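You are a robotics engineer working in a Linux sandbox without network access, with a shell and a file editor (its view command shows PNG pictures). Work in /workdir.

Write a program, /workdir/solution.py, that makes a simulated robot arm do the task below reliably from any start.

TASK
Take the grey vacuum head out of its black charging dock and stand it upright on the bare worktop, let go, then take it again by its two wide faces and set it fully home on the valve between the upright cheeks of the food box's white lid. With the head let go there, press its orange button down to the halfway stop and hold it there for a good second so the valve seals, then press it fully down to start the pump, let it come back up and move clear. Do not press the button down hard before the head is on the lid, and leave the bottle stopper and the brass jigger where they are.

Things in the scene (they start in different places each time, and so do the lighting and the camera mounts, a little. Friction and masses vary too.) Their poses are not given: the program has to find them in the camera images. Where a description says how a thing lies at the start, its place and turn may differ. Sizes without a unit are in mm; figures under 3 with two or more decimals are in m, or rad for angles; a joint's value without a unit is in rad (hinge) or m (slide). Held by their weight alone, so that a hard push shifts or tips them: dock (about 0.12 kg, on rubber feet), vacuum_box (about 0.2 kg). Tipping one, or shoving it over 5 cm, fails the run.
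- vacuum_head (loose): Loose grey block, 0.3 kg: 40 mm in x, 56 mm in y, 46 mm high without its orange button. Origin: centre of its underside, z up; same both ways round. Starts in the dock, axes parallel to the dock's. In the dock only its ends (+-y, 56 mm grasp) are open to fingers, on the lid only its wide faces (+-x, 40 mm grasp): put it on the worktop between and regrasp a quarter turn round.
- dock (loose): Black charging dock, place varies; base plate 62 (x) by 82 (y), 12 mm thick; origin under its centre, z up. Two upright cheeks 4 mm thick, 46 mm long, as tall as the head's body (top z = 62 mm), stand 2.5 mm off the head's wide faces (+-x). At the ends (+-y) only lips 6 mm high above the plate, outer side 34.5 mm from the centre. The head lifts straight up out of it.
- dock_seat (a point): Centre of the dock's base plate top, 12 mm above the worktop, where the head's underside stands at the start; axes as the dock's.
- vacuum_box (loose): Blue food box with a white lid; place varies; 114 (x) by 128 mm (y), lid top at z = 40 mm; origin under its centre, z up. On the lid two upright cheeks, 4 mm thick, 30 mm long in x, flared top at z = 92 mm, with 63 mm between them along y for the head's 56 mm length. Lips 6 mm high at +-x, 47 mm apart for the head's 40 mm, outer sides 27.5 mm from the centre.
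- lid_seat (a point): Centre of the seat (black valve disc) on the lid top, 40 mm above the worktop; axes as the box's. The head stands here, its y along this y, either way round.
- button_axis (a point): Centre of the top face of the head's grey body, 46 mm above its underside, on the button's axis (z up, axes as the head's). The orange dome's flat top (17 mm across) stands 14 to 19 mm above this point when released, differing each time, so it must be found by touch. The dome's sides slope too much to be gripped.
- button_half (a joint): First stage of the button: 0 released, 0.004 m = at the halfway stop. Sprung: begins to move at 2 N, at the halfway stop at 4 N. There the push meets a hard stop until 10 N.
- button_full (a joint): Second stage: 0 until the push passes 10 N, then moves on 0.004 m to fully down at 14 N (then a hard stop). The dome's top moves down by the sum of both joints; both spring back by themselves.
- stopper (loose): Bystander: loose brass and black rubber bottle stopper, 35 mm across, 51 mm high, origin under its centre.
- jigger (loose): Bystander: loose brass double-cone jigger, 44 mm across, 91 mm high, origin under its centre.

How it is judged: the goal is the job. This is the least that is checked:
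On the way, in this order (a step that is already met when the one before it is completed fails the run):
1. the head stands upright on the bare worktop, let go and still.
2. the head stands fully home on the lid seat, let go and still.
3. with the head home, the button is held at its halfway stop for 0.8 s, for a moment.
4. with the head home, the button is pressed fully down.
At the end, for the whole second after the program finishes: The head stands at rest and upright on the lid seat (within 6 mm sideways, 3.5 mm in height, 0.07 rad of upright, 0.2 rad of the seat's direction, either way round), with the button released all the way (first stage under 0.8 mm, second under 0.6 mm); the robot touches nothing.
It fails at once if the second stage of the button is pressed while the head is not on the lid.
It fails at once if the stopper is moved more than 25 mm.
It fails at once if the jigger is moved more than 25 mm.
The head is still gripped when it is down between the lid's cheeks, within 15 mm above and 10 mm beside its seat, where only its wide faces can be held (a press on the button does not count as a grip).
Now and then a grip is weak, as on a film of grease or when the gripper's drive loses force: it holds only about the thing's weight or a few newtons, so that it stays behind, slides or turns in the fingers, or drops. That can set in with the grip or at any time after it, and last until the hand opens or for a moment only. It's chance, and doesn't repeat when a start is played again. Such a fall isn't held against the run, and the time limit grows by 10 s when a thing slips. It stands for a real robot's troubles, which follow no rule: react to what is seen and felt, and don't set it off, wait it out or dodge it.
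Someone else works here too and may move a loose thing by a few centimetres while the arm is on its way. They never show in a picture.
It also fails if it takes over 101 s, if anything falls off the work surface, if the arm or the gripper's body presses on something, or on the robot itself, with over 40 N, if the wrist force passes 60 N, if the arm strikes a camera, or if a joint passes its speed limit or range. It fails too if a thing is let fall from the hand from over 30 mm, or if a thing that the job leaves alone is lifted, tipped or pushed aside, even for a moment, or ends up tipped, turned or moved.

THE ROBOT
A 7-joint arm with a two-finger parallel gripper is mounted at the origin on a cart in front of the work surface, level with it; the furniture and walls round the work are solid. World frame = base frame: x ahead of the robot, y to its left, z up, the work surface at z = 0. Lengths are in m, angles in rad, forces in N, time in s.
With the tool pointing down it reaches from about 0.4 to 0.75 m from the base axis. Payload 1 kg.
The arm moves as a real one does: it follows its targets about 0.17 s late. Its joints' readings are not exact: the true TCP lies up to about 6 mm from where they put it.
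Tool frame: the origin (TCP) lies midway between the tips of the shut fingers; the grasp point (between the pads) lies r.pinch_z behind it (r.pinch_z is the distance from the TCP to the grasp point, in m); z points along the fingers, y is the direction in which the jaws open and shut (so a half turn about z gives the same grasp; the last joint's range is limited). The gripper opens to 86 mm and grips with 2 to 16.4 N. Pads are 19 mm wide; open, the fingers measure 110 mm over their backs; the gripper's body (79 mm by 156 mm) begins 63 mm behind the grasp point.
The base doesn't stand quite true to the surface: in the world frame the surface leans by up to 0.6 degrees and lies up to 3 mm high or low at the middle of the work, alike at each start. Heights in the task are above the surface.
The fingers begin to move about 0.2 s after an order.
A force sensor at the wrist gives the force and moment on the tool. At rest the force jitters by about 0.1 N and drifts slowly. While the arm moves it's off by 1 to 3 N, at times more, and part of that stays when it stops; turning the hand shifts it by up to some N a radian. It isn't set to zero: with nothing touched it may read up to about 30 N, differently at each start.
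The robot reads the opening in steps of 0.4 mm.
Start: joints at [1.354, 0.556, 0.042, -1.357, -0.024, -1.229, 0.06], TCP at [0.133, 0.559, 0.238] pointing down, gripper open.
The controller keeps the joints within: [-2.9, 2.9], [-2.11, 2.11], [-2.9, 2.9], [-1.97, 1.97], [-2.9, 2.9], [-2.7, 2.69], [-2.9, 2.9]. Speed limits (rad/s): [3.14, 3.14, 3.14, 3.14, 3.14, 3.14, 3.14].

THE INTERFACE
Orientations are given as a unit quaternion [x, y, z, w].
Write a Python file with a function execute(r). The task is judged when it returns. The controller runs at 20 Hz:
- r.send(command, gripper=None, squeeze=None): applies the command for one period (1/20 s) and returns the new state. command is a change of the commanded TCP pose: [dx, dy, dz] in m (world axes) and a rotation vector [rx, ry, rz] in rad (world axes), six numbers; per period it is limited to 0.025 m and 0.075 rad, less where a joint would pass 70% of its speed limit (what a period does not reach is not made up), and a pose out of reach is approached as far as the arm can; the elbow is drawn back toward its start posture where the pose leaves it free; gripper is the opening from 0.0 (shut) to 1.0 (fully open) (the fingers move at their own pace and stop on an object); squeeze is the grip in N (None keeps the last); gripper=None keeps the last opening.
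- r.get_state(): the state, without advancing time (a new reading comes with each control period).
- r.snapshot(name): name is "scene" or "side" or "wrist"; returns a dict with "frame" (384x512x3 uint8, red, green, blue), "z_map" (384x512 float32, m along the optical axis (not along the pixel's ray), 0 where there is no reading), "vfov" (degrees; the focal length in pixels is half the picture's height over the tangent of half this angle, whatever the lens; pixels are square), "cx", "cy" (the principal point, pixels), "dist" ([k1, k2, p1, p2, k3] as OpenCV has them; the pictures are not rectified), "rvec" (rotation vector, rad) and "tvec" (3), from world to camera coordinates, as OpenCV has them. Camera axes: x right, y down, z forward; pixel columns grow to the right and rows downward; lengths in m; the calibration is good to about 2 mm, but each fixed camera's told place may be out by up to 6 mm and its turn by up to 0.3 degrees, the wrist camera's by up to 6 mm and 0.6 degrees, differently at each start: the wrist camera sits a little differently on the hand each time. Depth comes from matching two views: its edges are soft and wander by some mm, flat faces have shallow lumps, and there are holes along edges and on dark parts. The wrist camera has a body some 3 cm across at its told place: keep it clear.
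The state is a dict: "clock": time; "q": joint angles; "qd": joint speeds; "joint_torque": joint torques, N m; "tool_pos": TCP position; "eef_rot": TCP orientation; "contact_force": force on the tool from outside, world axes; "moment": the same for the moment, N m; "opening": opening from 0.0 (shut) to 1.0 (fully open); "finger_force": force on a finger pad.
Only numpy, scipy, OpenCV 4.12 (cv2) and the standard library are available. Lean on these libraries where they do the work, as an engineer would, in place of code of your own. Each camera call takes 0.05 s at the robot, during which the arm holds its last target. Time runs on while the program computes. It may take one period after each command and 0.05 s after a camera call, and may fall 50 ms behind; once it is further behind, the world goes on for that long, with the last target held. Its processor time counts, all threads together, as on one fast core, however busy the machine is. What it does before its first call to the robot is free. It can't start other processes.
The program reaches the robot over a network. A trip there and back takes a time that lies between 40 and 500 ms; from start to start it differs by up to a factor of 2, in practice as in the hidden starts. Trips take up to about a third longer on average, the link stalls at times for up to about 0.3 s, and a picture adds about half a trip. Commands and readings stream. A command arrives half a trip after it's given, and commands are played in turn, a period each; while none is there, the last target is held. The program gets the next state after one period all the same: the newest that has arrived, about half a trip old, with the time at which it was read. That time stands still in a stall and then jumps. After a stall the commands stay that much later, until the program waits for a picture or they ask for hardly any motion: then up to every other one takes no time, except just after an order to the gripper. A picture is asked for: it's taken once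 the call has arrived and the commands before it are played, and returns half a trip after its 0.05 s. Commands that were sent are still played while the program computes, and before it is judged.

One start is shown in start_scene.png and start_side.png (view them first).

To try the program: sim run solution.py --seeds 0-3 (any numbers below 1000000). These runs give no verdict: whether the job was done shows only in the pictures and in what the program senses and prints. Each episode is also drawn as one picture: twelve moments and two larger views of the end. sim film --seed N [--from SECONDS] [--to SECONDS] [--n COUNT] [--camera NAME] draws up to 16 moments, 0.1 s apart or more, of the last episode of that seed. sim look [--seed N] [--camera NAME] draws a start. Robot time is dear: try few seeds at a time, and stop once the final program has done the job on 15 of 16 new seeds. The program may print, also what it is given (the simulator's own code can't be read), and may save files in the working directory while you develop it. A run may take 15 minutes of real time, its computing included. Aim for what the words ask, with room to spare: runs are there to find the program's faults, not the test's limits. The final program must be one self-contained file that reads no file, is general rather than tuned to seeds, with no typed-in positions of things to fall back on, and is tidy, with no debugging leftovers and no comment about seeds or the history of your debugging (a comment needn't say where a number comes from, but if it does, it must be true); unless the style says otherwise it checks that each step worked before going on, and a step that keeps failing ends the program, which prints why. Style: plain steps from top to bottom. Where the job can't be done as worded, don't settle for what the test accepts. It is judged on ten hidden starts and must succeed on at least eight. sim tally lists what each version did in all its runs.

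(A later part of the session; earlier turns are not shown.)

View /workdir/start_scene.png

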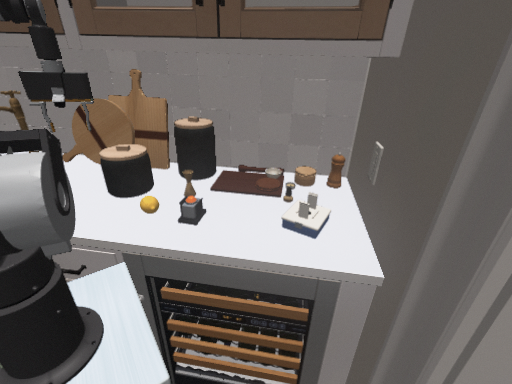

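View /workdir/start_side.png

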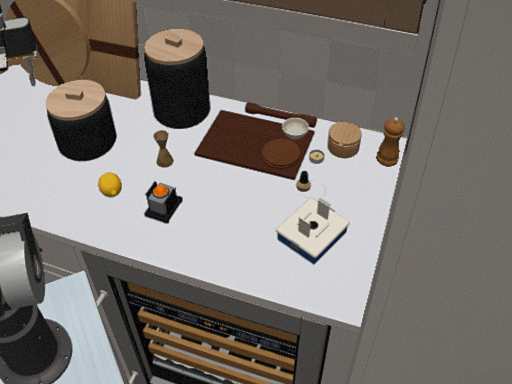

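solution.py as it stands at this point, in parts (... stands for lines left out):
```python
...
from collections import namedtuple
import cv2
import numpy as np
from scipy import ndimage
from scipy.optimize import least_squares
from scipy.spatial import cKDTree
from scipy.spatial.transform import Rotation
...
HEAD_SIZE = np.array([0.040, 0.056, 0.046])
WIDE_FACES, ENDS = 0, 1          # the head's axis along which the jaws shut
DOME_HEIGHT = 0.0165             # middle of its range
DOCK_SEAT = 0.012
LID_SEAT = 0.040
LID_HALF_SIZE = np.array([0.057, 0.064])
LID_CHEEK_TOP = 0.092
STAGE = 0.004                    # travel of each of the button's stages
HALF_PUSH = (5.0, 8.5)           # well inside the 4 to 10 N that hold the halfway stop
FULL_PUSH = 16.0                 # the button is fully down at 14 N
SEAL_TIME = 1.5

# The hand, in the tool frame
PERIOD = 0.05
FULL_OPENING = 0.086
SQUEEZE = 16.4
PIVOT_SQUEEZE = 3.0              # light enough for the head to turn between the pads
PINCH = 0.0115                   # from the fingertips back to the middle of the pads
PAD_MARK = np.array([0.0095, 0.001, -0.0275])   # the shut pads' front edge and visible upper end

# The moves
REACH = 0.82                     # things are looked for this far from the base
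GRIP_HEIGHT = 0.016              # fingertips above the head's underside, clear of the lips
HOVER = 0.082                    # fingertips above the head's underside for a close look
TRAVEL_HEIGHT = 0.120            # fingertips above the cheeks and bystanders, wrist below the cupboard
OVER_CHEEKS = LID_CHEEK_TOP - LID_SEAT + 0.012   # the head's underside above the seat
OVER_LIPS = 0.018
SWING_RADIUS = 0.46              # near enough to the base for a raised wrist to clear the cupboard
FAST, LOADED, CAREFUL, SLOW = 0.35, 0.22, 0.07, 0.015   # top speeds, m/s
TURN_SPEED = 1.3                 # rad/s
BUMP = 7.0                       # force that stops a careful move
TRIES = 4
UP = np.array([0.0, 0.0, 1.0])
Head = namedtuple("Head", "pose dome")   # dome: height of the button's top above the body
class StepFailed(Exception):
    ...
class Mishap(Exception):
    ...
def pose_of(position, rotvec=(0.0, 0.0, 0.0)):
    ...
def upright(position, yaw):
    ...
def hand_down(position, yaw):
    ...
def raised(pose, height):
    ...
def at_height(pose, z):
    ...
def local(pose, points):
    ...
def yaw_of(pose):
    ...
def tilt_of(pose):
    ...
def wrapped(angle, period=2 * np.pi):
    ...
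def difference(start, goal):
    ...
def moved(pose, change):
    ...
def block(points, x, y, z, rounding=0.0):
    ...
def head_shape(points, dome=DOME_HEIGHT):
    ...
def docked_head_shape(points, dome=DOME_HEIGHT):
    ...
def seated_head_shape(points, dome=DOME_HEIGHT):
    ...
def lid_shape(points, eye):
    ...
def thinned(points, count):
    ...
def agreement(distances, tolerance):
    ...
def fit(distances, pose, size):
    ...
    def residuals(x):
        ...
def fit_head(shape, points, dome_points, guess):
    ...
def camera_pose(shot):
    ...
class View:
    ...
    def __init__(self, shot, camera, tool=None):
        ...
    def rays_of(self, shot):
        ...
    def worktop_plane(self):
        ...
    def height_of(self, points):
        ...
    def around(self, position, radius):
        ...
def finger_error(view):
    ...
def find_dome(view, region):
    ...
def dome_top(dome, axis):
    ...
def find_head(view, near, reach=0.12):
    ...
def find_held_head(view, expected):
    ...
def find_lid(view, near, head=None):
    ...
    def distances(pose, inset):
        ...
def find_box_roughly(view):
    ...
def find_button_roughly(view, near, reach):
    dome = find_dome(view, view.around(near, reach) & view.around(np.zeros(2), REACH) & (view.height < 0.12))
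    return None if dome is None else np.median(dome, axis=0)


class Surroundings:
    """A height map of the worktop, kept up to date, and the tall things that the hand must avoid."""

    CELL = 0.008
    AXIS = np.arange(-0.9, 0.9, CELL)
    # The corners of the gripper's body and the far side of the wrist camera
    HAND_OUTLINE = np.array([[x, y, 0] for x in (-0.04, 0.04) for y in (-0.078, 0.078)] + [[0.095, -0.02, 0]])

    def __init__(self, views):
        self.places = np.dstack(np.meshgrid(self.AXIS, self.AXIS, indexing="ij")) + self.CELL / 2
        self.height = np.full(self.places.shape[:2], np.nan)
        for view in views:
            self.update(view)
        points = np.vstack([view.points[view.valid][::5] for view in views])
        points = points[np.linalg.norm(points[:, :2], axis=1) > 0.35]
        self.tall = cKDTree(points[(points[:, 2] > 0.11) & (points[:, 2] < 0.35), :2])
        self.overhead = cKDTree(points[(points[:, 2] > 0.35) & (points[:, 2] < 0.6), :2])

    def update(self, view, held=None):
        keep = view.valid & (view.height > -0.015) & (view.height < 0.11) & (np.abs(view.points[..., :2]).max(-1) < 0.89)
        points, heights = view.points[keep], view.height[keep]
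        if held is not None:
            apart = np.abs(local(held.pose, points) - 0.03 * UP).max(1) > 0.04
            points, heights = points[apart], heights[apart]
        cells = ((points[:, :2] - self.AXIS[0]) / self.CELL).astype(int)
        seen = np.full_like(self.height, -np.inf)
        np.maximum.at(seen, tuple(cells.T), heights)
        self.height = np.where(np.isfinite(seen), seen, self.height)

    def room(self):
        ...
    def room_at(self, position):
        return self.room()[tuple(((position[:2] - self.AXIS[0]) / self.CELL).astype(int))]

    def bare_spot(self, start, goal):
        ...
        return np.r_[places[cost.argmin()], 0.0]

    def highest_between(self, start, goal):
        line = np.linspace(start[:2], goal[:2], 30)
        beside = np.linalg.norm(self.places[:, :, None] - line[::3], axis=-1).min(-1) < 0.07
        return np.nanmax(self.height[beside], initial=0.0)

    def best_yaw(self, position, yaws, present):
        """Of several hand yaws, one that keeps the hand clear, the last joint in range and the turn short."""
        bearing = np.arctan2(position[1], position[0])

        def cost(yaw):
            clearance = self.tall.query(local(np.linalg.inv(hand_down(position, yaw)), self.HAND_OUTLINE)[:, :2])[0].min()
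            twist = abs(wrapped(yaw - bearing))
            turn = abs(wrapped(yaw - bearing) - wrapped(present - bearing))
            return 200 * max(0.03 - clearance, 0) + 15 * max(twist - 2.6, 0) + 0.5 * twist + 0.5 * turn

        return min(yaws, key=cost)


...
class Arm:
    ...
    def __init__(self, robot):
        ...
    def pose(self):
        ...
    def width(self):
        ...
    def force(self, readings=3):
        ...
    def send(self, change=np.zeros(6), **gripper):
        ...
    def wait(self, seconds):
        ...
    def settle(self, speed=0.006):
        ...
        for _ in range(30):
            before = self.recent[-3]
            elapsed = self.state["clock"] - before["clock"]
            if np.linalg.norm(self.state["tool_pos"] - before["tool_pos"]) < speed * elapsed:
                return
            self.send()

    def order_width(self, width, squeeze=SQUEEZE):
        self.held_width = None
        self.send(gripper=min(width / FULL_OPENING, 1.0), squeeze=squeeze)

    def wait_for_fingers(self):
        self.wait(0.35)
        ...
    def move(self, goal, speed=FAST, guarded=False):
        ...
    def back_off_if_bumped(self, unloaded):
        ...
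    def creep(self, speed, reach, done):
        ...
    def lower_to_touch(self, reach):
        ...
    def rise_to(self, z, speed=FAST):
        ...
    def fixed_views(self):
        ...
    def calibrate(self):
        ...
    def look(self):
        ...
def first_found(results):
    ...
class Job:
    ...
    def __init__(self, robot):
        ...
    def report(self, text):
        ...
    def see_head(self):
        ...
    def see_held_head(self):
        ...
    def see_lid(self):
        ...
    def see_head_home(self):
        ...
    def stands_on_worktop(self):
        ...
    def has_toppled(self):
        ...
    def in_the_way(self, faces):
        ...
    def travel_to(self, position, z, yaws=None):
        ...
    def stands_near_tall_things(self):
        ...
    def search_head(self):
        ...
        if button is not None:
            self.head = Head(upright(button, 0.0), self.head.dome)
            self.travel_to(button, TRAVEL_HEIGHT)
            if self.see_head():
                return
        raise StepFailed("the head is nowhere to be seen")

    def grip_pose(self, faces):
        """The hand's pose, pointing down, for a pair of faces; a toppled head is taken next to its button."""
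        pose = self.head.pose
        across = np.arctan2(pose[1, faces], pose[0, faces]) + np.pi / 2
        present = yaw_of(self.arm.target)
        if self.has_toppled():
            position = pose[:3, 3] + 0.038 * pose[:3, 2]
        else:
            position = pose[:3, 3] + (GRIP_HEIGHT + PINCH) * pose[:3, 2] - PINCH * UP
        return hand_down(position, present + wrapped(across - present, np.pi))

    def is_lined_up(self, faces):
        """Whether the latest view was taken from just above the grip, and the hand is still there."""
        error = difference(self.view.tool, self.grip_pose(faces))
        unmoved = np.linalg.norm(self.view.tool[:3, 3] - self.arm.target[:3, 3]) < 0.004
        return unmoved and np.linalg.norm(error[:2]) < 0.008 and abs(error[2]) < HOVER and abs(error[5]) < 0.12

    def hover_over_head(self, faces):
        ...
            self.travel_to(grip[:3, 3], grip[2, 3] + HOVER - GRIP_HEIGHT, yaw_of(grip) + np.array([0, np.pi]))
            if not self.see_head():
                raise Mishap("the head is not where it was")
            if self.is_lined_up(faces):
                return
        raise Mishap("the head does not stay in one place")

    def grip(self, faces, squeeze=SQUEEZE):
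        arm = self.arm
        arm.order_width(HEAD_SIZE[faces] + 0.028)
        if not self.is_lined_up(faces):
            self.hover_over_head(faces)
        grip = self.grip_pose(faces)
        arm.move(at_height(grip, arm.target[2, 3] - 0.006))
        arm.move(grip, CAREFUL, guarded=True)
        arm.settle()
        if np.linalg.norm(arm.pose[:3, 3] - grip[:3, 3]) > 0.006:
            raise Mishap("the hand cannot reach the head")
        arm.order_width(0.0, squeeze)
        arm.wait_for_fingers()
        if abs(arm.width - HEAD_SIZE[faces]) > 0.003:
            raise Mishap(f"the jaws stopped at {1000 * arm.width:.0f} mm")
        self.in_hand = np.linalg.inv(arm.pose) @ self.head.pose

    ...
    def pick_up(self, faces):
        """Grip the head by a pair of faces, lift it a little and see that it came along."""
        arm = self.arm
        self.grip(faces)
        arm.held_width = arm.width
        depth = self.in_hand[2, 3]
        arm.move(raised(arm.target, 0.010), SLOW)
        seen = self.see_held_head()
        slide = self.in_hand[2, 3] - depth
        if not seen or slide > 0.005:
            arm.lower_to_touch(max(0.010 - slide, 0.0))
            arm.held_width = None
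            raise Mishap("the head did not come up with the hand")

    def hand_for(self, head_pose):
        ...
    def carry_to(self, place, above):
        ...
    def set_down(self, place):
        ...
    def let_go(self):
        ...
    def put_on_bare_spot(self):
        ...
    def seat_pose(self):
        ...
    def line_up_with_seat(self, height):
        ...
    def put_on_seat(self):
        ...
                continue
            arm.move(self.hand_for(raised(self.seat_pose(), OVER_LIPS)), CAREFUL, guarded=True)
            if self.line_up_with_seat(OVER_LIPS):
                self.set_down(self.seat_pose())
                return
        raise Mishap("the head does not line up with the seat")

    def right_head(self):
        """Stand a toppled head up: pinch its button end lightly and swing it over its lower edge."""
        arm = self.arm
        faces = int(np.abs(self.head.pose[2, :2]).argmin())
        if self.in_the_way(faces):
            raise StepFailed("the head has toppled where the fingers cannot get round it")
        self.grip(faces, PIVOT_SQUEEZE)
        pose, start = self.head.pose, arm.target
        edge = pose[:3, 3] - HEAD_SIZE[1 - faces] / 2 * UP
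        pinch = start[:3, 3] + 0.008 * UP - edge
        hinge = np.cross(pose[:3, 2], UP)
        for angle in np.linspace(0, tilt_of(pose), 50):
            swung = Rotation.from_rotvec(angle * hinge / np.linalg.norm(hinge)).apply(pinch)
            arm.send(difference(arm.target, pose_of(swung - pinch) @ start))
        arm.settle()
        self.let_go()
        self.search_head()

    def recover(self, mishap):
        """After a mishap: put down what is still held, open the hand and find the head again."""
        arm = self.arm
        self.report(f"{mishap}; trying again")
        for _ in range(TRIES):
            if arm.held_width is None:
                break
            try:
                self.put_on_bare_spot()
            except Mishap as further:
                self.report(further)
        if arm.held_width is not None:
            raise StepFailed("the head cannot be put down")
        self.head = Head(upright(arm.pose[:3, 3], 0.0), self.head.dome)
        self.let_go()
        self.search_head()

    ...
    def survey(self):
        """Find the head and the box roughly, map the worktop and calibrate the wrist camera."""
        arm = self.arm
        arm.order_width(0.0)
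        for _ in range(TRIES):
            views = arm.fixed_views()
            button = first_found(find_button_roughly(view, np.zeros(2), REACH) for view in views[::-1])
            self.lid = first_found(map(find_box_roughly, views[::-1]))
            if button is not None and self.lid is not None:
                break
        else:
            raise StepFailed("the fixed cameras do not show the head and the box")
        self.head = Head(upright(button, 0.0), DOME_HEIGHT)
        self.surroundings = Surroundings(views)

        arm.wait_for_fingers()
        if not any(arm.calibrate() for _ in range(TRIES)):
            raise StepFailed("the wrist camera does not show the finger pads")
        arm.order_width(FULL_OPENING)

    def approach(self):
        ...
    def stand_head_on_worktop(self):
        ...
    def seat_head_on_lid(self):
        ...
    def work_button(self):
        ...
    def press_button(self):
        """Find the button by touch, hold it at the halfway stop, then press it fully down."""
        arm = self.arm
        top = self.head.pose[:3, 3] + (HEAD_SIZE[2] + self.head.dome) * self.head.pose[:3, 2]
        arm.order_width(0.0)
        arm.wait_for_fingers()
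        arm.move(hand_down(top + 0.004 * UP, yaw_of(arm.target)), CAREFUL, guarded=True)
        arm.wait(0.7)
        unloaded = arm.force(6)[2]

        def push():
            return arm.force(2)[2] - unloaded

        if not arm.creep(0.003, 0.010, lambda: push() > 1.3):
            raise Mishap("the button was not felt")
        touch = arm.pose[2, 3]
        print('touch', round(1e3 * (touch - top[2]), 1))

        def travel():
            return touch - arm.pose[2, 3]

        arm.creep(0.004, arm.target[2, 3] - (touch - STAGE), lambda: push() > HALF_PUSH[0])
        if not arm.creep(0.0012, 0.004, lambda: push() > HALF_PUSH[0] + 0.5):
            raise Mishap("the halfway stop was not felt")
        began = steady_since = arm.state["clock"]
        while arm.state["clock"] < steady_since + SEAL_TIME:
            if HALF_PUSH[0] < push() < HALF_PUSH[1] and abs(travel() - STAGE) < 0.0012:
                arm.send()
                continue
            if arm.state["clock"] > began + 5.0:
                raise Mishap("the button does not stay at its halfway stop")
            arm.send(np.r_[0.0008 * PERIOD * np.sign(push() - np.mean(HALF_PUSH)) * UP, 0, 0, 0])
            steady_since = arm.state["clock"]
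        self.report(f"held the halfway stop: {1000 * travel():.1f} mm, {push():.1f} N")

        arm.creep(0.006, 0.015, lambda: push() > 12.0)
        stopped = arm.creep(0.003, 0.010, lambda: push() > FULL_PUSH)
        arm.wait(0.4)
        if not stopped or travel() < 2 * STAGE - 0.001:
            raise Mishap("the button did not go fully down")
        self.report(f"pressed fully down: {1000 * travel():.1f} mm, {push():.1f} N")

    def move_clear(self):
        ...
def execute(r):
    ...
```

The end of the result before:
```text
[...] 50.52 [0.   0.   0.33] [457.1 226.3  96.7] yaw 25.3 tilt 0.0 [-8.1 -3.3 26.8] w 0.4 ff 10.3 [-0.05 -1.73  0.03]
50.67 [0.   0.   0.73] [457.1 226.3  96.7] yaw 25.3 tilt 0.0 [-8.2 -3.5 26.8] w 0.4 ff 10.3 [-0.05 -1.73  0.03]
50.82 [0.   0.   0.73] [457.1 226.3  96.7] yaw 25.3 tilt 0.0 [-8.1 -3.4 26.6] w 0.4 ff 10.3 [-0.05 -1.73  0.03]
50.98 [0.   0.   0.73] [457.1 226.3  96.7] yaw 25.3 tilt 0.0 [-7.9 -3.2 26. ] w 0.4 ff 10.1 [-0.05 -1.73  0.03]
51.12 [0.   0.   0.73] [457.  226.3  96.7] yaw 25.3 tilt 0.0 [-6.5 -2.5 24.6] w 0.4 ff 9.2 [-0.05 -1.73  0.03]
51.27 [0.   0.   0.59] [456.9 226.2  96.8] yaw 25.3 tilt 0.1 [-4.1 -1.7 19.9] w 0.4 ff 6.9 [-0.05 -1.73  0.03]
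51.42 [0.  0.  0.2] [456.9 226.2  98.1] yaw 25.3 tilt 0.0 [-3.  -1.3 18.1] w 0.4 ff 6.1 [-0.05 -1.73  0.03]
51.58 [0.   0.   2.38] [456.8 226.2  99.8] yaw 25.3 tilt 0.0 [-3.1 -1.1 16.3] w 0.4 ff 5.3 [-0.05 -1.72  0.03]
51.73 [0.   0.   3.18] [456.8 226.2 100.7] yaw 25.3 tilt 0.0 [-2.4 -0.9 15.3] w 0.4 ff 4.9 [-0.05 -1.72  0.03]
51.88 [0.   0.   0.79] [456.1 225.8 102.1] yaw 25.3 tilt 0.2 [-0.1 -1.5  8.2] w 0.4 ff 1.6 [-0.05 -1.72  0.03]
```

```bash
cd /workdir; python3 - <<'E'
s=open('solution.py').read()
def rep(a,b):
    global s
    assert a in s,a
    s=s.replace(a,b)
def between(a,b,new):
    global s
    i=s.index(a);j=s.index(b,i) if b else len(s);s=s[:i]+new+s[j:]
rep("        print('touch', round(1e3 * (touch - top[2]), 1))\n","")
rep("HALF_PUSH = (5.0, 8.5)           # well inside the 4 to 10 N that hold the halfway stop","HALF_PUSH = (4.5, 9.0)           # inside the 4 to 10 N that hold the halfway stop")
between("        began = steady_since",'        self.report(f"held the half','''        began = steady_since = arm.state["clock"]
        while arm.state["clock"] < steady_since + SEAL_TIME:
            if arm.state["clock"] > began + 6.0:
                raise Mishap("the button does not stay at its halfway stop")
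            if not (HALF_PUSH[0] < push() < HALF_PUSH[1] and abs(travel() - STAGE) < 0.0012):
                steady_since = arm.state["clock"]
            excess = push() - np.mean(HALF_PUSH)
            arm.send(np.r_[0.0002 * PERIOD * excess * (abs(excess) > 0.8) * UP, 0, 0, 0])
''')
open('solution.py','w').write(s)
E
cat > topple.py <<'E'

_stand=Job.stand_head_on_worktop
def _patched(self):
    _stand(self)
    if getattr(self,'toppled',0): return
    self.toppled=1; arm=self.arm
    faces=_FACES
    self.grip(faces,3.0) if False else None
    arm.order_width(HEAD_SIZE[faces]+.028); self.hover_over_head(faces)
    g=raised(self.grip_pose(faces),.014); arm.move(g,CAREFUL); arm.settle(); arm.order_width(0,3.0); arm.wait_for_fingers()
    pose=self.head.pose; d=pose[:3,1-faces].copy(); d[2]=0
    if d@pose[:3,3]<0: d=-d
    if faces==ENDS: d=d*np.sign(d@[-1,1,0])
    edge=pose[:3,3]+d*HEAD_SIZE[1-faces]/2; pinch=g[:3,3]+.008*UP-edge; h=np.cross(UP,d)
    for a in np.linspace(0,1.45,50):
        arm.send(difference(arm.target,pose_of(Rotation.from_rotvec(a*h).apply(pinch)-pinch)@g))
    arm.settle(); self.let_go(); self.search_head(); self.report('HARNESS toppled')
Job.stand_head_on_worktop=_patched
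E
(cat solution.py; echo "_FACES=ENDS"; cat topple.py dbg.py) > dev_t1.py; (cat solution.py; echo "_FACES=WIDE_FACES"; cat topple.py dbg.py) > dev_t0.py;  sim run dev_t1.py --seeds 12;  sim run dev_t0.py --seeds 10
```

```text
seed 12: ran (65.23 s, 0.94 s of it while the program computed)
  peaks (forces smoothed over 0.04 s; joint_speed as a share of its limit): {'wrist_N': 20.38, 'joint_speed': 0.36}
  printed:
       1.1 finger_error [ 1.9 -1.  -3.7]
       6.2 find_head [663.2 -18.   11.6] yaw 115.2 tilt 0.6 h 12.5 dome 19.0 tool [656.1 -14.6 119.1]
       8.3 find_head [662.9 -18.2  11.5] yaw 115.7 tilt 0.5 h 12.4 dome 19.0 tool [662.3 -18.5  93.9]
       12.3 find_held_head [664.6 -18.6  22.2] yaw 115.3 tilt 0.5 inhand [-0.  -0.1 16.4]
       15.2 find_held_head [528.4 103.9  90.5] yaw 114.9 tilt 0.3 inhand [ 0.2 -0.2 16.3]
       22.4 find_head [528.2 104.1   0.8] yaw 115.2 tilt 0.7 h 0.1 dome 19.0 tool [528.1 103.7  82.4]
     22.4 s  the head stands on the worktop
       25.1 find_head [528.8 103.6   0.8] yaw 115.3 tilt 0.6 h 0.1 dome 19.0 tool [528.5 103.9  82.6]
       34.1 find_head [512.5 142.7   1. ] yaw 115.3 tilt 0.8 h 0.0 dome 18.9 tool [528.7 104.1 120.1]
     34.1 s  HARNESS toppled
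       37.4 find_head [511.2 143.2   1. ] yaw 115.1 tilt 0.7 h 0.1 dome 19.0 tool [511.9 142.2  82.8]
       41.4 find_held_head [511.5 143.   11.4] yaw 114.6 tilt 0.3 inhand [ 0.1 -0.2 15.7]
       44.5 find_held_head [343.4 269.5 104.9] yaw 110.9 tilt 0.2 inhand [ 0.1 -0.3 15.6]
       44.6 find_lid [353.2 273.2  42.8] yaw 112.0 tilt 0.9
       47.1 find_held_head [352.7 273.3  60.2] yaw 111.9 tilt 0.3 inhand [-0.1 -0.3 15.7]
       47.2 find_lid [353.1 272.7  42.5] yaw 112.5 tilt 1.3
       51.7 find_head [353.  272.9  42.7] yaw 112.6 tilt 0.9 h 40.0 dome 19.1 tool [352.9 272.1 121.5]
       51.8 find_lid [353.1 273.3  42.8] yaw 112.2 tilt 0.9
     51.7 s  the head is home on the lid
     58.2 s  held the halfway stop: 4.1 mm, 7.1 N
     60.1 s  pressed fully down: 8.4 mm, 19.8 N
       62.7 find_head [350.9 272.1  42.8] yaw 113.1 tilt 1.0 h 40.0 dome 19.1 tool [353.4 271.7 124.5]
       62.9 find_lid [351.  272.2  42.8] yaw 112.2 tilt 1.0
     63.8 s  done
    logs/1799219243781.pkl
seed 12 drawn, picture: /workdir/pics/film_21_12.png
1 run
seed 10: ran (61.9 s, 0.83 s of it while the program computed)
  peaks (forces smoothed over 0.04 s; joint_speed as a share of its limit): {'wrist_N': 18.68, 'joint_speed': 0.4}
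  printed:
       1.2 finger_error [-3.8 -4.1  3.4]
       5.4 find_head [452.6 157.5  13.5] yaw 106.0 tilt 1.0 h 12.7 dome 16.0 tool [448.3 164.1 120.2]
       7.1 find_head [452.6 157.3  13.5] yaw 106.3 tilt 0.7 h 12.6 dome 16.0 tool [453.4 157.2  95.5]
       11.1 find_held_head [452.7 156.4  24.4] yaw 106.9 tilt 0.3 inhand [-0.2 -0.2 15.2]
       13.8 find_held_head [504.2  40.2  90. ] yaw 106.5 tilt 0.2 inhand [ 0.  -0.  15.2]
       20.9 find_head [5.05e+02 4.00e+01 3.00e-01] yaw 107.0 tilt 0.6 h 0.2 dome 16.2 tool [504.3  39.5  81.7]
     20.9 s  the head stands on the worktop
       21.9 find_head [5.05e+02 4.02e+01 2.00e-01] yaw 107.4 tilt 0.7 h 0.2 dome 16.1 tool [505.3  39.4  82.3]
       30.7 find_head [5.617e+02 5.790e+01 3.000e-01] yaw 101.5 tilt 0.5 h 0.4 dome 16.0 tool [505.5  40.1 120. ]
     30.7 s  HARNESS toppled
       32.6 find_head [5.612e+02 5.790e+01 1.000e-01] yaw 107.9 tilt 1.0 h 0.3 dome 16.0 tool [562.2  57.4  82.7]
       36.7 find_held_head [560.   57.   10.3] yaw 107.2 tilt 0.5 inhand [-1.  -0.1 15.6]
       39.9 find_held_head [633.6 -27.8 104. ] yaw 155.6 tilt 0.1 inhand [-0.9 -0.1 15.6]
       40.0 find_lid [638.2 -37.6  38.6] yaw 154.4 tilt 1.0
       42.7 find_held_head [638.2 -37.8  56.7] yaw 154.5 tilt 0.3 inhand [-0.8 -0.3 15.7]
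       42.8 find_lid [638.6 -37.9  38.8] yaw 154.6 tilt 1.0
       47.4 find_head [638.8 -38.2  39. ] yaw 154.9 tilt 0.5 h 40.4 dome 16.1 tool [638.9 -36.9 120.7]
       47.5 find_lid [638.4 -37.7  38.9] yaw 154.2 tilt 0.7
     47.3 s  the head is home on the lid
     54.3 s  held the halfway stop: 4.1 mm, 6.3 N
     56.7 s  pressed fully down: 8.3 mm, 18.0 N
       59.4 find_head [633.9 -36.6  39. ] yaw 154.7 tilt 0.7 h 40.4 dome 16.1 tool [639.2 -38.8 121. ]
       59.5 find_lid [633.6 -36.2  38.9] yaw 154.4 tilt 0.7
     60.5 s  done
    logs/1799219316997.pkl
seed 10 drawn, picture: /workdir/pics/film_22_10.png
1 run
```

```bash
cd /workdir; cat > topple.py <<'E'

_stand=Job.stand_head_on_worktop
def _patched(self):
    _stand(self)
    if getattr(self,'toppled',0): return
    self.toppled=1; arm=self.arm
    faces=_FACES
    arm.order_width(HEAD_SIZE[faces]+.028)
    if not self.is_lined_up(faces): self.hover_over_head(faces)
    g=self.grip_pose(faces)
    def pitched(a,dz): return raised(g@pose_of((0,0,-PINCH))@pose_of((0,0,0),(0,a,0))@pose_of((0,0,PINCH)),dz)
    arm.move(pitched(_S*.5,.03)); arm.move(pitched(_S*.5,0.),.1); arm.settle(); arm.order_width(0); arm.wait_for_fingers()
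    arm.move(pitched(_S*.5,.012)); arm.move(pitched(-_S*.5,.010)); arm.settle(); arm.order_width(.086); arm.wait_for_fingers()
    arm.move(pitched(-_S*.5,.05)); arm.move(pitched(0,.1)); self.search_head(); self.report('HARNESS toppled')
Job.stand_head_on_worktop=_patched
E
(cat solution.py; echo "_FACES=ENDS;_S=1"; cat topple.py dbg.py) > dev_t1.py; (cat solution.py; echo "_FACES=WIDE_FACES;_S=1"; cat topple.py dbg.py) > dev_t0.py;  sim run dev_t1.py --seeds 12;  sim run dev_t0.py --seeds 14
```

```text
seed 12: ran (73.11 s, 0.48 s of it while the program computed)
  peaks (forces smoothed over 0.04 s; joint_speed as a share of its limit): {'wrist_N': 7.74, 'joint_speed': 0.42}
  printed:
       1.1 finger_error [ 1.9 -1.  -3.7]
       6.2 find_head [663.3 -18.   11.6] yaw 115.5 tilt 0.6 h 12.4 dome 19.0 tool [656.1 -14.6 119.1]
       8.3 find_head [663.4 -18.   11.5] yaw 115.8 tilt 0.5 h 12.5 dome 19.0 tool [662.4 -18.5  93.9]
       12.3 find_held_head [664.8 -18.4  22.1] yaw 115.4 tilt 0.4 inhand [ 0.2 -0.2 16.4]
       15.2 find_held_head [528.6 103.9  90.6] yaw 114.9 tilt 0.2 inhand [ 0.3 -0.2 16.4]
       22.3 find_head [528.1 104.1   0.7] yaw 116.1 tilt 0.7 h 0.0 dome 19.0 tool [528.1 103.7  82.4]
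     22.3 s  the head stands on the worktop
       24.9 find_head [528.8 103.7   0.8] yaw 115.6 tilt 0.7 h 0.1 dome 18.9 tool [528.4 103.9  82.7]
       32.1 find_head [521.8 117.8  20.8] yaw 48.2 tilt 90.2 h 20.1 dome 19.0 tool [528.8 103.4 119.9]
     32.1 s  HARNESS toppled
       33.5 find_head [522.6 118.3  20.6] yaw 19.8 tilt 89.9 h 19.9 dome 19.2 tool [539.4  84.   87. ]
       42.0 find_head [495.6 173.5  21.1] yaw 6.3 tilt 89.8 h 19.9 dome 19.2 tool [522.5 118.4 120.4]
       43.2 find_head [494.8 173.4  21.1] yaw 24.8 tilt 89.9 h 19.9 dome 19.1 tool [515.3 141.   87.5]
       51.9 find_head [462.4 225.6  21.6] yaw 15.6 tilt 89.7 h 19.8 dome 19.1 tool [494.7 173.2 120.2]
       53.2 find_head [461.5 225.3  21.8] yaw 50.8 tilt 90.2 h 20.0 dome 19.2 tool [484.8 195.   88. ]
       61.8 find_head [424.3 276.3  22.2] yaw 22.2 tilt 89.8 h 19.8 dome 19.2 tool [461.6 225.1 120.4]
       63.1 find_head [422.9 275.1  22.3] yaw 45.5 tilt 90.1 h 19.9 dome 19.2 tool [447.7 246.   88.6]
       71.7 find_head [383.4 324.4  22.8] yaw 33.8 tilt 89.9 h 19.9 dome 19.1 tool [423.7 273.7 121.1]
     71.7 s  stopped: the head could not be stood on the worktop
    logs/1799219426702.pkl
seed 12 drawn, picture: /workdir/pics/film_23_12.png
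1 run
seed 14: ran (65.6 s, 0.45 s of it while the program computed)
  peaks (forces smoothed over 0.04 s; joint_speed as a share of its limit): {'wrist_N': 10.91, 'joint_speed': 0.66}
  printed:
       1.2 finger_error [-2.7  1.  -1.1]
       5.1 find_head [357.3 243.9  15.2] yaw 156.2 tilt 0.8 h 12.5 dome 14.6 tool [352.6 236.9 120.2]
       7.9 find_head [358.2 243.1  15.3] yaw 155.9 tilt 1.0 h 12.5 dome 14.5 tool [356.9 243.6  97.3]
       12.1 find_held_head [358.1 243.   25. ] yaw 156.6 tilt 0.8 inhand [-0.1 -0.4 16.1]
       15.3 find_held_head [488.2 136.1  89.1] yaw 156.4 tilt 0.0 inhand [-0.1 -0.5 16.2]
       22.6 find_head [486.7 136.6   1.2] yaw 156.0 tilt 0.9 h 0.1 dome 14.6 tool [487.8 136.   83.3]
     22.6 s  the head stands on the worktop
       30.0 find_head [482.6 127.5  28.9] yaw 156.7 tilt 89.0 h 27.9 dome 14.6 tool [484.2 137.  125.1]
     30.0 s  HARNESS toppled
       31.4 find_head [482.2 127.5  28.7] yaw 156.4 tilt 88.8 h 27.8 dome 14.4 tool [497.9 162.1  95.8]
       40.3 find_head [453.5  59.5  28.3] yaw 157.0 tilt 89.1 h 27.9 dome 14.7 tool [482.4 126.8 120.2]
       41.8 find_head [453.7  59.4  28.3] yaw 157.1 tilt 88.6 h 27.7 dome 14.4 tool [468.8  94.6  95.1]
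       50.6 find_head [426.1  -8.   28. ] yaw 157.7 tilt 88.8 h 27.8 dome 14.6 tool [453.9  58.6 120.2]
       52.0 find_head [426.5  -8.2  28.1] yaw 158.1 tilt 88.6 h 27.8 dome 14.3 tool [441.   27.3  94.9]
       60.8 find_head None
       63.7 find_head None
     63.7 s  stopped: the head is nowhere to be seen
    logs/1799219474816.pkl
seed 14 drawn, picture: /workdir/pics/film_24_14.png
1 run
```

```bash
cd /workdir; python3 - <<'E'
s=open('solution.py').read()
def rep(a,b):
    global s
    assert a in s,a
    s=s.replace(a,b)
def between(a,b,new):
    global s
    i=s.index(a);j=s.index(b,i) if b else len(s);s=s[:i]+new+s[j:]
rep("PIVOT_SQUEEZE = 3.0              # light enough for the head to turn between the pads\n","")
rep("def order_width(self, width, squeeze=SQUEEZE):","def order_width(self, width):");rep("squeeze=squeeze)","squeeze=SQUEEZE)")
rep("arm.order_width(0.0, squeeze)","arm.order_width(0.0)")
between("    def grip_pose","    def is_lined_up",'''    def grip_pose(self, faces, lean=0.0):
        """The hand's pose for a pair of faces: pointing down, or leaning toward a toppled head's button."""
        pose = self.head.pose
        across = np.arctan2(pose[1, faces], pose[0, faces]) + np.pi / 2
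        present = yaw_of(self.arm.target)
        pinch = pose[:3, 3] + (GRIP_HEIGHT + PINCH) * pose[:3, 2] + 0.004 * self.has_toppled() * UP
        hand = hand_down(pinch, present + wrapped(across - present, np.pi))
        hand = moved(hand, np.r_[0, 0, 0, lean * np.cross(UP, pose[:3, 2])])
        return hand @ pose_of((0, 0, PINCH))

''')
between("    def grip(self","        arm.move(at_height(grip",'''    def line_up(self, faces):
        self.arm.order_width(HEAD_SIZE[faces] + 0.028)
        if not self.is_lined_up(faces):
            self.hover_over_head(faces)

    def grip(self, faces, lean=0.0):
        """From just above the head, go down round it and shut the jaws on a pair of its faces."""
        arm = self.arm
        grip = self.grip_pose(faces, lean)
''')
rep("        self.in_hand = np.linalg.inv(arm.pose) @ self.head.pose\n","        arm.held_width = arm.width\n        self.in_hand = np.linalg.inv(arm.pose) @ self.head.pose\n")
rep("        self.grip(faces)\n        arm.held_width = arm.width\n","        self.line_up(faces)\n        self.grip(faces)\n")
between("    def right_head","    def recover",'''    def plan_righting(self, faces, spot):
        """A lean for gripping the toppled head, and a pose of the hand that stands it on an edge at the spot."""
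        lower_face = -self.head.pose[2, :3]
        on_edge = pose_of(HEAD_SIZE[1 - faces] / 2 * np.sin(RIGHTING_TILT) * UP, RIGHTING_TILT * np.cross(UP, lower_face))
        for lean in (0.6, 0.45, 0.3, 0.15, 0.0):
            grip = self.grip_pose(faces, lean)
            hand_on_head = np.linalg.inv(self.head.pose) @ grip
            goals = [upright(spot, yaw) @ on_edge @ hand_on_head for yaw in np.radians(np.arange(0, 360, 15))]
            goals = [goal for goal in goals if self.surroundings.hand_fits(goal)]
            if goals and self.surroundings.hand_fits(grip):
                return lean, min(goals, key=lambda goal: abs(wrapped(yaw_of(goal) - yaw_of(grip))))
        raise StepFailed("the head has toppled, and there is no room to turn it upright")

    def right_head(self):
        """Grip a toppled head with the hand leaning one way and set it down leaning the other way."""
        arm = self.arm
        faces = int(np.abs(self.head.pose[2, :2]).argmin())
        self.line_up(faces)
        if self.in_the_way(faces) or tilt_of(self.head.pose) > 2.0:
            raise StepFailed("the head has toppled where the fingers cannot get round it")
        start = self.head.pose[:3, 3]
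        spot = self.surroundings.bare_spot(start, self.lid[:3, 3])
        spot[2] -= self.view.height_of(spot)
        lean, goal = self.plan_righting(faces, spot)
        z = min(self.surroundings.highest_between(start, spot), LID_CHEEK_TOP) + 0.04

        self.grip(faces, lean)
        arm.rise_to(z, 1.5 * CAREFUL)
        arm.move(hand_down(arm.target[:3, 3], yaw_of(arm.target)))
        arm.move(hand_down(np.r_[goal[:2, 3], z], yaw_of(goal)), LOADED)
        arm.move(at_height(goal, max(z - 0.04, 0.05)), LOADED)
        arm.move(raised(goal, 0.003), CAREFUL, guarded=True)
        arm.lower_to_touch(0.008)
        self.head = Head(upright(spot, 0.0), self.head.dome)
        self.let_go()
        self.search_head()

''')
rep('''    def best_yaw(''','''    def hand_fits(self, pose):
        """Whether a leaning hand is clear of everything, with the wrist within the arm's range."""
        outline = local(np.linalg.inv(pose), self.HAND_OUTLINE)
        below = ndimage.maximum_filter(np.nan_to_num(self.height), 5)[self.cells(outline)]
        wrist = pose[:3, 3] - WRIST * pose[:3, 2]
        return ((outline[:, 2] > below + 0.012).all() and self.tall.query(outline[:, :2])[0].min() > 0.02
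                and self.tall.query(wrist[:2])[0] > 0.10 and 0.47 < np.linalg.norm(wrist[:2]) < 0.74
                and abs(wrapped(yaw_of(pose) - np.arctan2(wrist[1], wrist[0]))) < 2.6)

    def best_yaw(''')
between("    # The corners of the gripper","    def __init__(self, views)",'''    # The lower rim of the gripper's body and the far side of the wrist camera, in the tool frame
    HAND_OUTLINE = np.array([[x, y, -0.0745] for x in (-0.04, 0.04) for y in (-0.078, -0.04, 0.0, 0.04, 0.078)]
                            + [[0.095, -0.02, -0.135]])

''')
rep('''        cells = ((points[:, :2] - self.AXIS[0]) / self.CELL).astype(int)
''','');rep("tuple(cells.T), heights","self.cells(points), heights")
rep(" & (np.abs(view.points[..., :2]).max(-1) < 0.89)","")
rep("self.room()[tuple(((position[:2] - self.AXIS[0]) / self.CELL).astype(int))]","self.room()[self.cells(position)]")
rep("    def update(self, view, held=None):",'''    def cells(self, points):
        indices = ((points[..., :2] - self.AXIS[0]) / self.CELL).astype(int)
        return tuple(np.clip(indices, 0, len(self.AXIS) - 1).T)

    def update(self, view, held=None):''')
rep("PAD_MARK =","WRIST = 0.31                     # from the fingertips back to the wrist's pitch joint\nPAD_MARK =")
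rep("TRIES = 4","RIGHTING_TILT = 0.4              # from this tilt the head settles onto its underside by itself\nTRIES = 4")
open('solution.py','w').write(s)
E
(cat solution.py; echo "_FACES=ENDS;_S=1"; cat topple.py dbg.py) > dev_t1.py; (cat solution.py; echo "_FACES=WIDE_FACES;_S=1"; cat topple.py dbg.py) > dev_t0.py;  sim run dev_t1.py --seeds 12 | tail -n +10;  sim run dev_t0.py --seeds 14
```

```text
     22.2 s  the head stands on the worktop
       25.0 find_head [528.9 103.7   0.9] yaw 115.3 tilt 0.6 h 0.1 dome 19.0 tool [528.4 104.   82.8]
       32.1 find_head [522.8 118.9  20.9] yaw 52.1 tilt 90.2 h 20.0 dome 19.1 tool [528.9 103.3 119.9]
     32.1 s  HARNESS toppled
       33.5 find_head [522.9 119.1  20.8] yaw 36.0 tilt 90.1 h 20.0 dome 18.9 tool [534.9  94.   79.6]
       44.4 find_head [449.  169.1   1.7] yaw 119.2 tilt 0.8 h 0.1 dome 19.0 tool [447.6 167.8 120. ]
     44.4 s  the head stands on the worktop
       47.3 find_head [447.7 169.4   1.6] yaw 119.4 tilt 0.8 h 0.1 dome 19.0 tool [448.6 168.6  83.5]
       51.7 find_held_head [447.7 168.9  11.9] yaw 118.7 tilt 0.3 inhand [-0.3 -0.1 15.9]
       54.6 find_held_head [343.4 269.2 104.6] yaw 110.7 tilt 0.2 inhand [-0.4 -0.1 15.8]
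       54.7 find_lid [353.2 273.2  42.8] yaw 112.1 tilt 1.0
       57.2 find_held_head [352.8 274.2  60.7] yaw 111.9 tilt 0.2 inhand [-0.4 -0.2 15.9]
       57.3 find_lid [353.1 272.8  42.6] yaw 112.5 tilt 1.2
       61.5 find_head [353.1 272.5  42.9] yaw 113.2 tilt 0.7 h 40.1 dome 19.0 tool [353.3 272.5 121.6]
       61.6 find_lid [353.  273.4  42.9] yaw 112.1 tilt 0.8
     61.5 s  the head is home on the lid
     68.0 s  held the halfway stop: 3.9 mm, 6.9 N
     70.1 s  pressed fully down: 8.2 mm, 20.4 N
       72.8 find_head [350.9 271.7  42.9] yaw 112.9 tilt 0.7 h 40.0 dome 19.2 tool [353.5 271.7 124.8]
       72.9 find_lid [350.8 272.5  42.9] yaw 112.2 tilt 0.9
     73.9 s  done
    logs/1799219582935.pkl
seed 12 drawn, picture: /workdir/pics/film_25_12.png
1 run
seed 14: ran (77.04 s, 0.97 s of it while the program computed)
  peaks (forces smoothed over 0.04 s; joint_speed as a share of its limit): {'wrist_N': 18.75, 'joint_speed': 0.66}
  printed:
       1.2 finger_error [-2.5  1.  -1. ]
       5.2 find_head [357.4 243.6  15.2] yaw 155.7 tilt 0.7 h 12.5 dome 14.5 tool [352.6 236.9 120.2]
       7.9 find_head [358.  243.   15.3] yaw 155.6 tilt 0.8 h 12.5 dome 14.5 tool [357.  243.5  97.4]
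       12.2 find_held_head [358.1 242.9  25.1] yaw 156.4 tilt 0.7 inhand [-0.  -0.3 16.2]
       15.3 find_held_head [488.2 136.1  89.6] yaw 156.4 tilt 0.0 inhand [-0.1 -0.3 16.2]
       22.6 find_head [486.9 136.6   1.2] yaw 155.9 tilt 0.9 h 0.1 dome 14.7 tool [487.7 136.   83.4]
     22.6 s  the head stands on the worktop
       30.1 find_head [482.  127.2  29.1] yaw 155.9 tilt 89.3 h 28.0 dome 14.4 tool [484.4 137.  125.1]
     30.1 s  HARNESS toppled
       31.6 find_head [482.3 126.8  28.8] yaw 156.3 tilt 88.8 h 27.8 dome 14.4 tool [493.4 152.1  88.3]
       43.8 find_head [495.1  12.4   0.6] yaw 165.0 tilt 0.4 h 0.2 dome 14.5 tool [496.   15.  120.4]
     43.8 s  the head stands on the worktop
       45.2 find_head [4.95e+02 1.23e+01 4.00e-01] yaw 164.4 tilt 0.6 h 0.1 dome 14.7 tool [495.5  13.1  82.6]
       49.5 find_held_head [494.6  12.5  10. ] yaw 164.7 tilt 0.2 inhand [-0.2  0.  15.9]
       53.0 find_held_head [664.8  -9.1 101.2] yaw 126.2 tilt 0.3 inhand [-0.1 -0.1 16. ]
       53.1 find_lid [672.4  -8.5  39.4] yaw 125.4 tilt 0.8
       55.6 find_held_head [672.1  -8.2  56.9] yaw 125.0 tilt 0.3 inhand [-0.1 -0.3 16. ]
       55.7 find_lid [672.3  -8.7  39.2] yaw 125.8 tilt 1.0
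       60.8 find_head [673.3  -8.8  39.4] yaw 124.8 tilt 0.6 h 40.0 dome 14.8 tool [672.5  -8.6 121.9]
       60.9 find_lid [673.1  -8.2  39.4] yaw 125.2 tilt 0.9
     60.7 s  the head is home on the lid
     68.7 s  held the halfway stop: 4.1 mm, 6.4 N
     71.6 s  pressed fully down: 8.4 mm, 18.2 N
       74.5 find_head [669.9  -9.2  39.4] yaw 126.1 tilt 1.0 h 40.1 dome 14.7 tool [673.7  -9.4 122.2]
       74.6 find_lid [670.1  -9.1  39.5] yaw 125.8 tilt 0.7
     75.6 s  done
    logs/1799219652611.pkl
seed 14 drawn, picture: /workdir/pics/film_26_14.png
1 run
```

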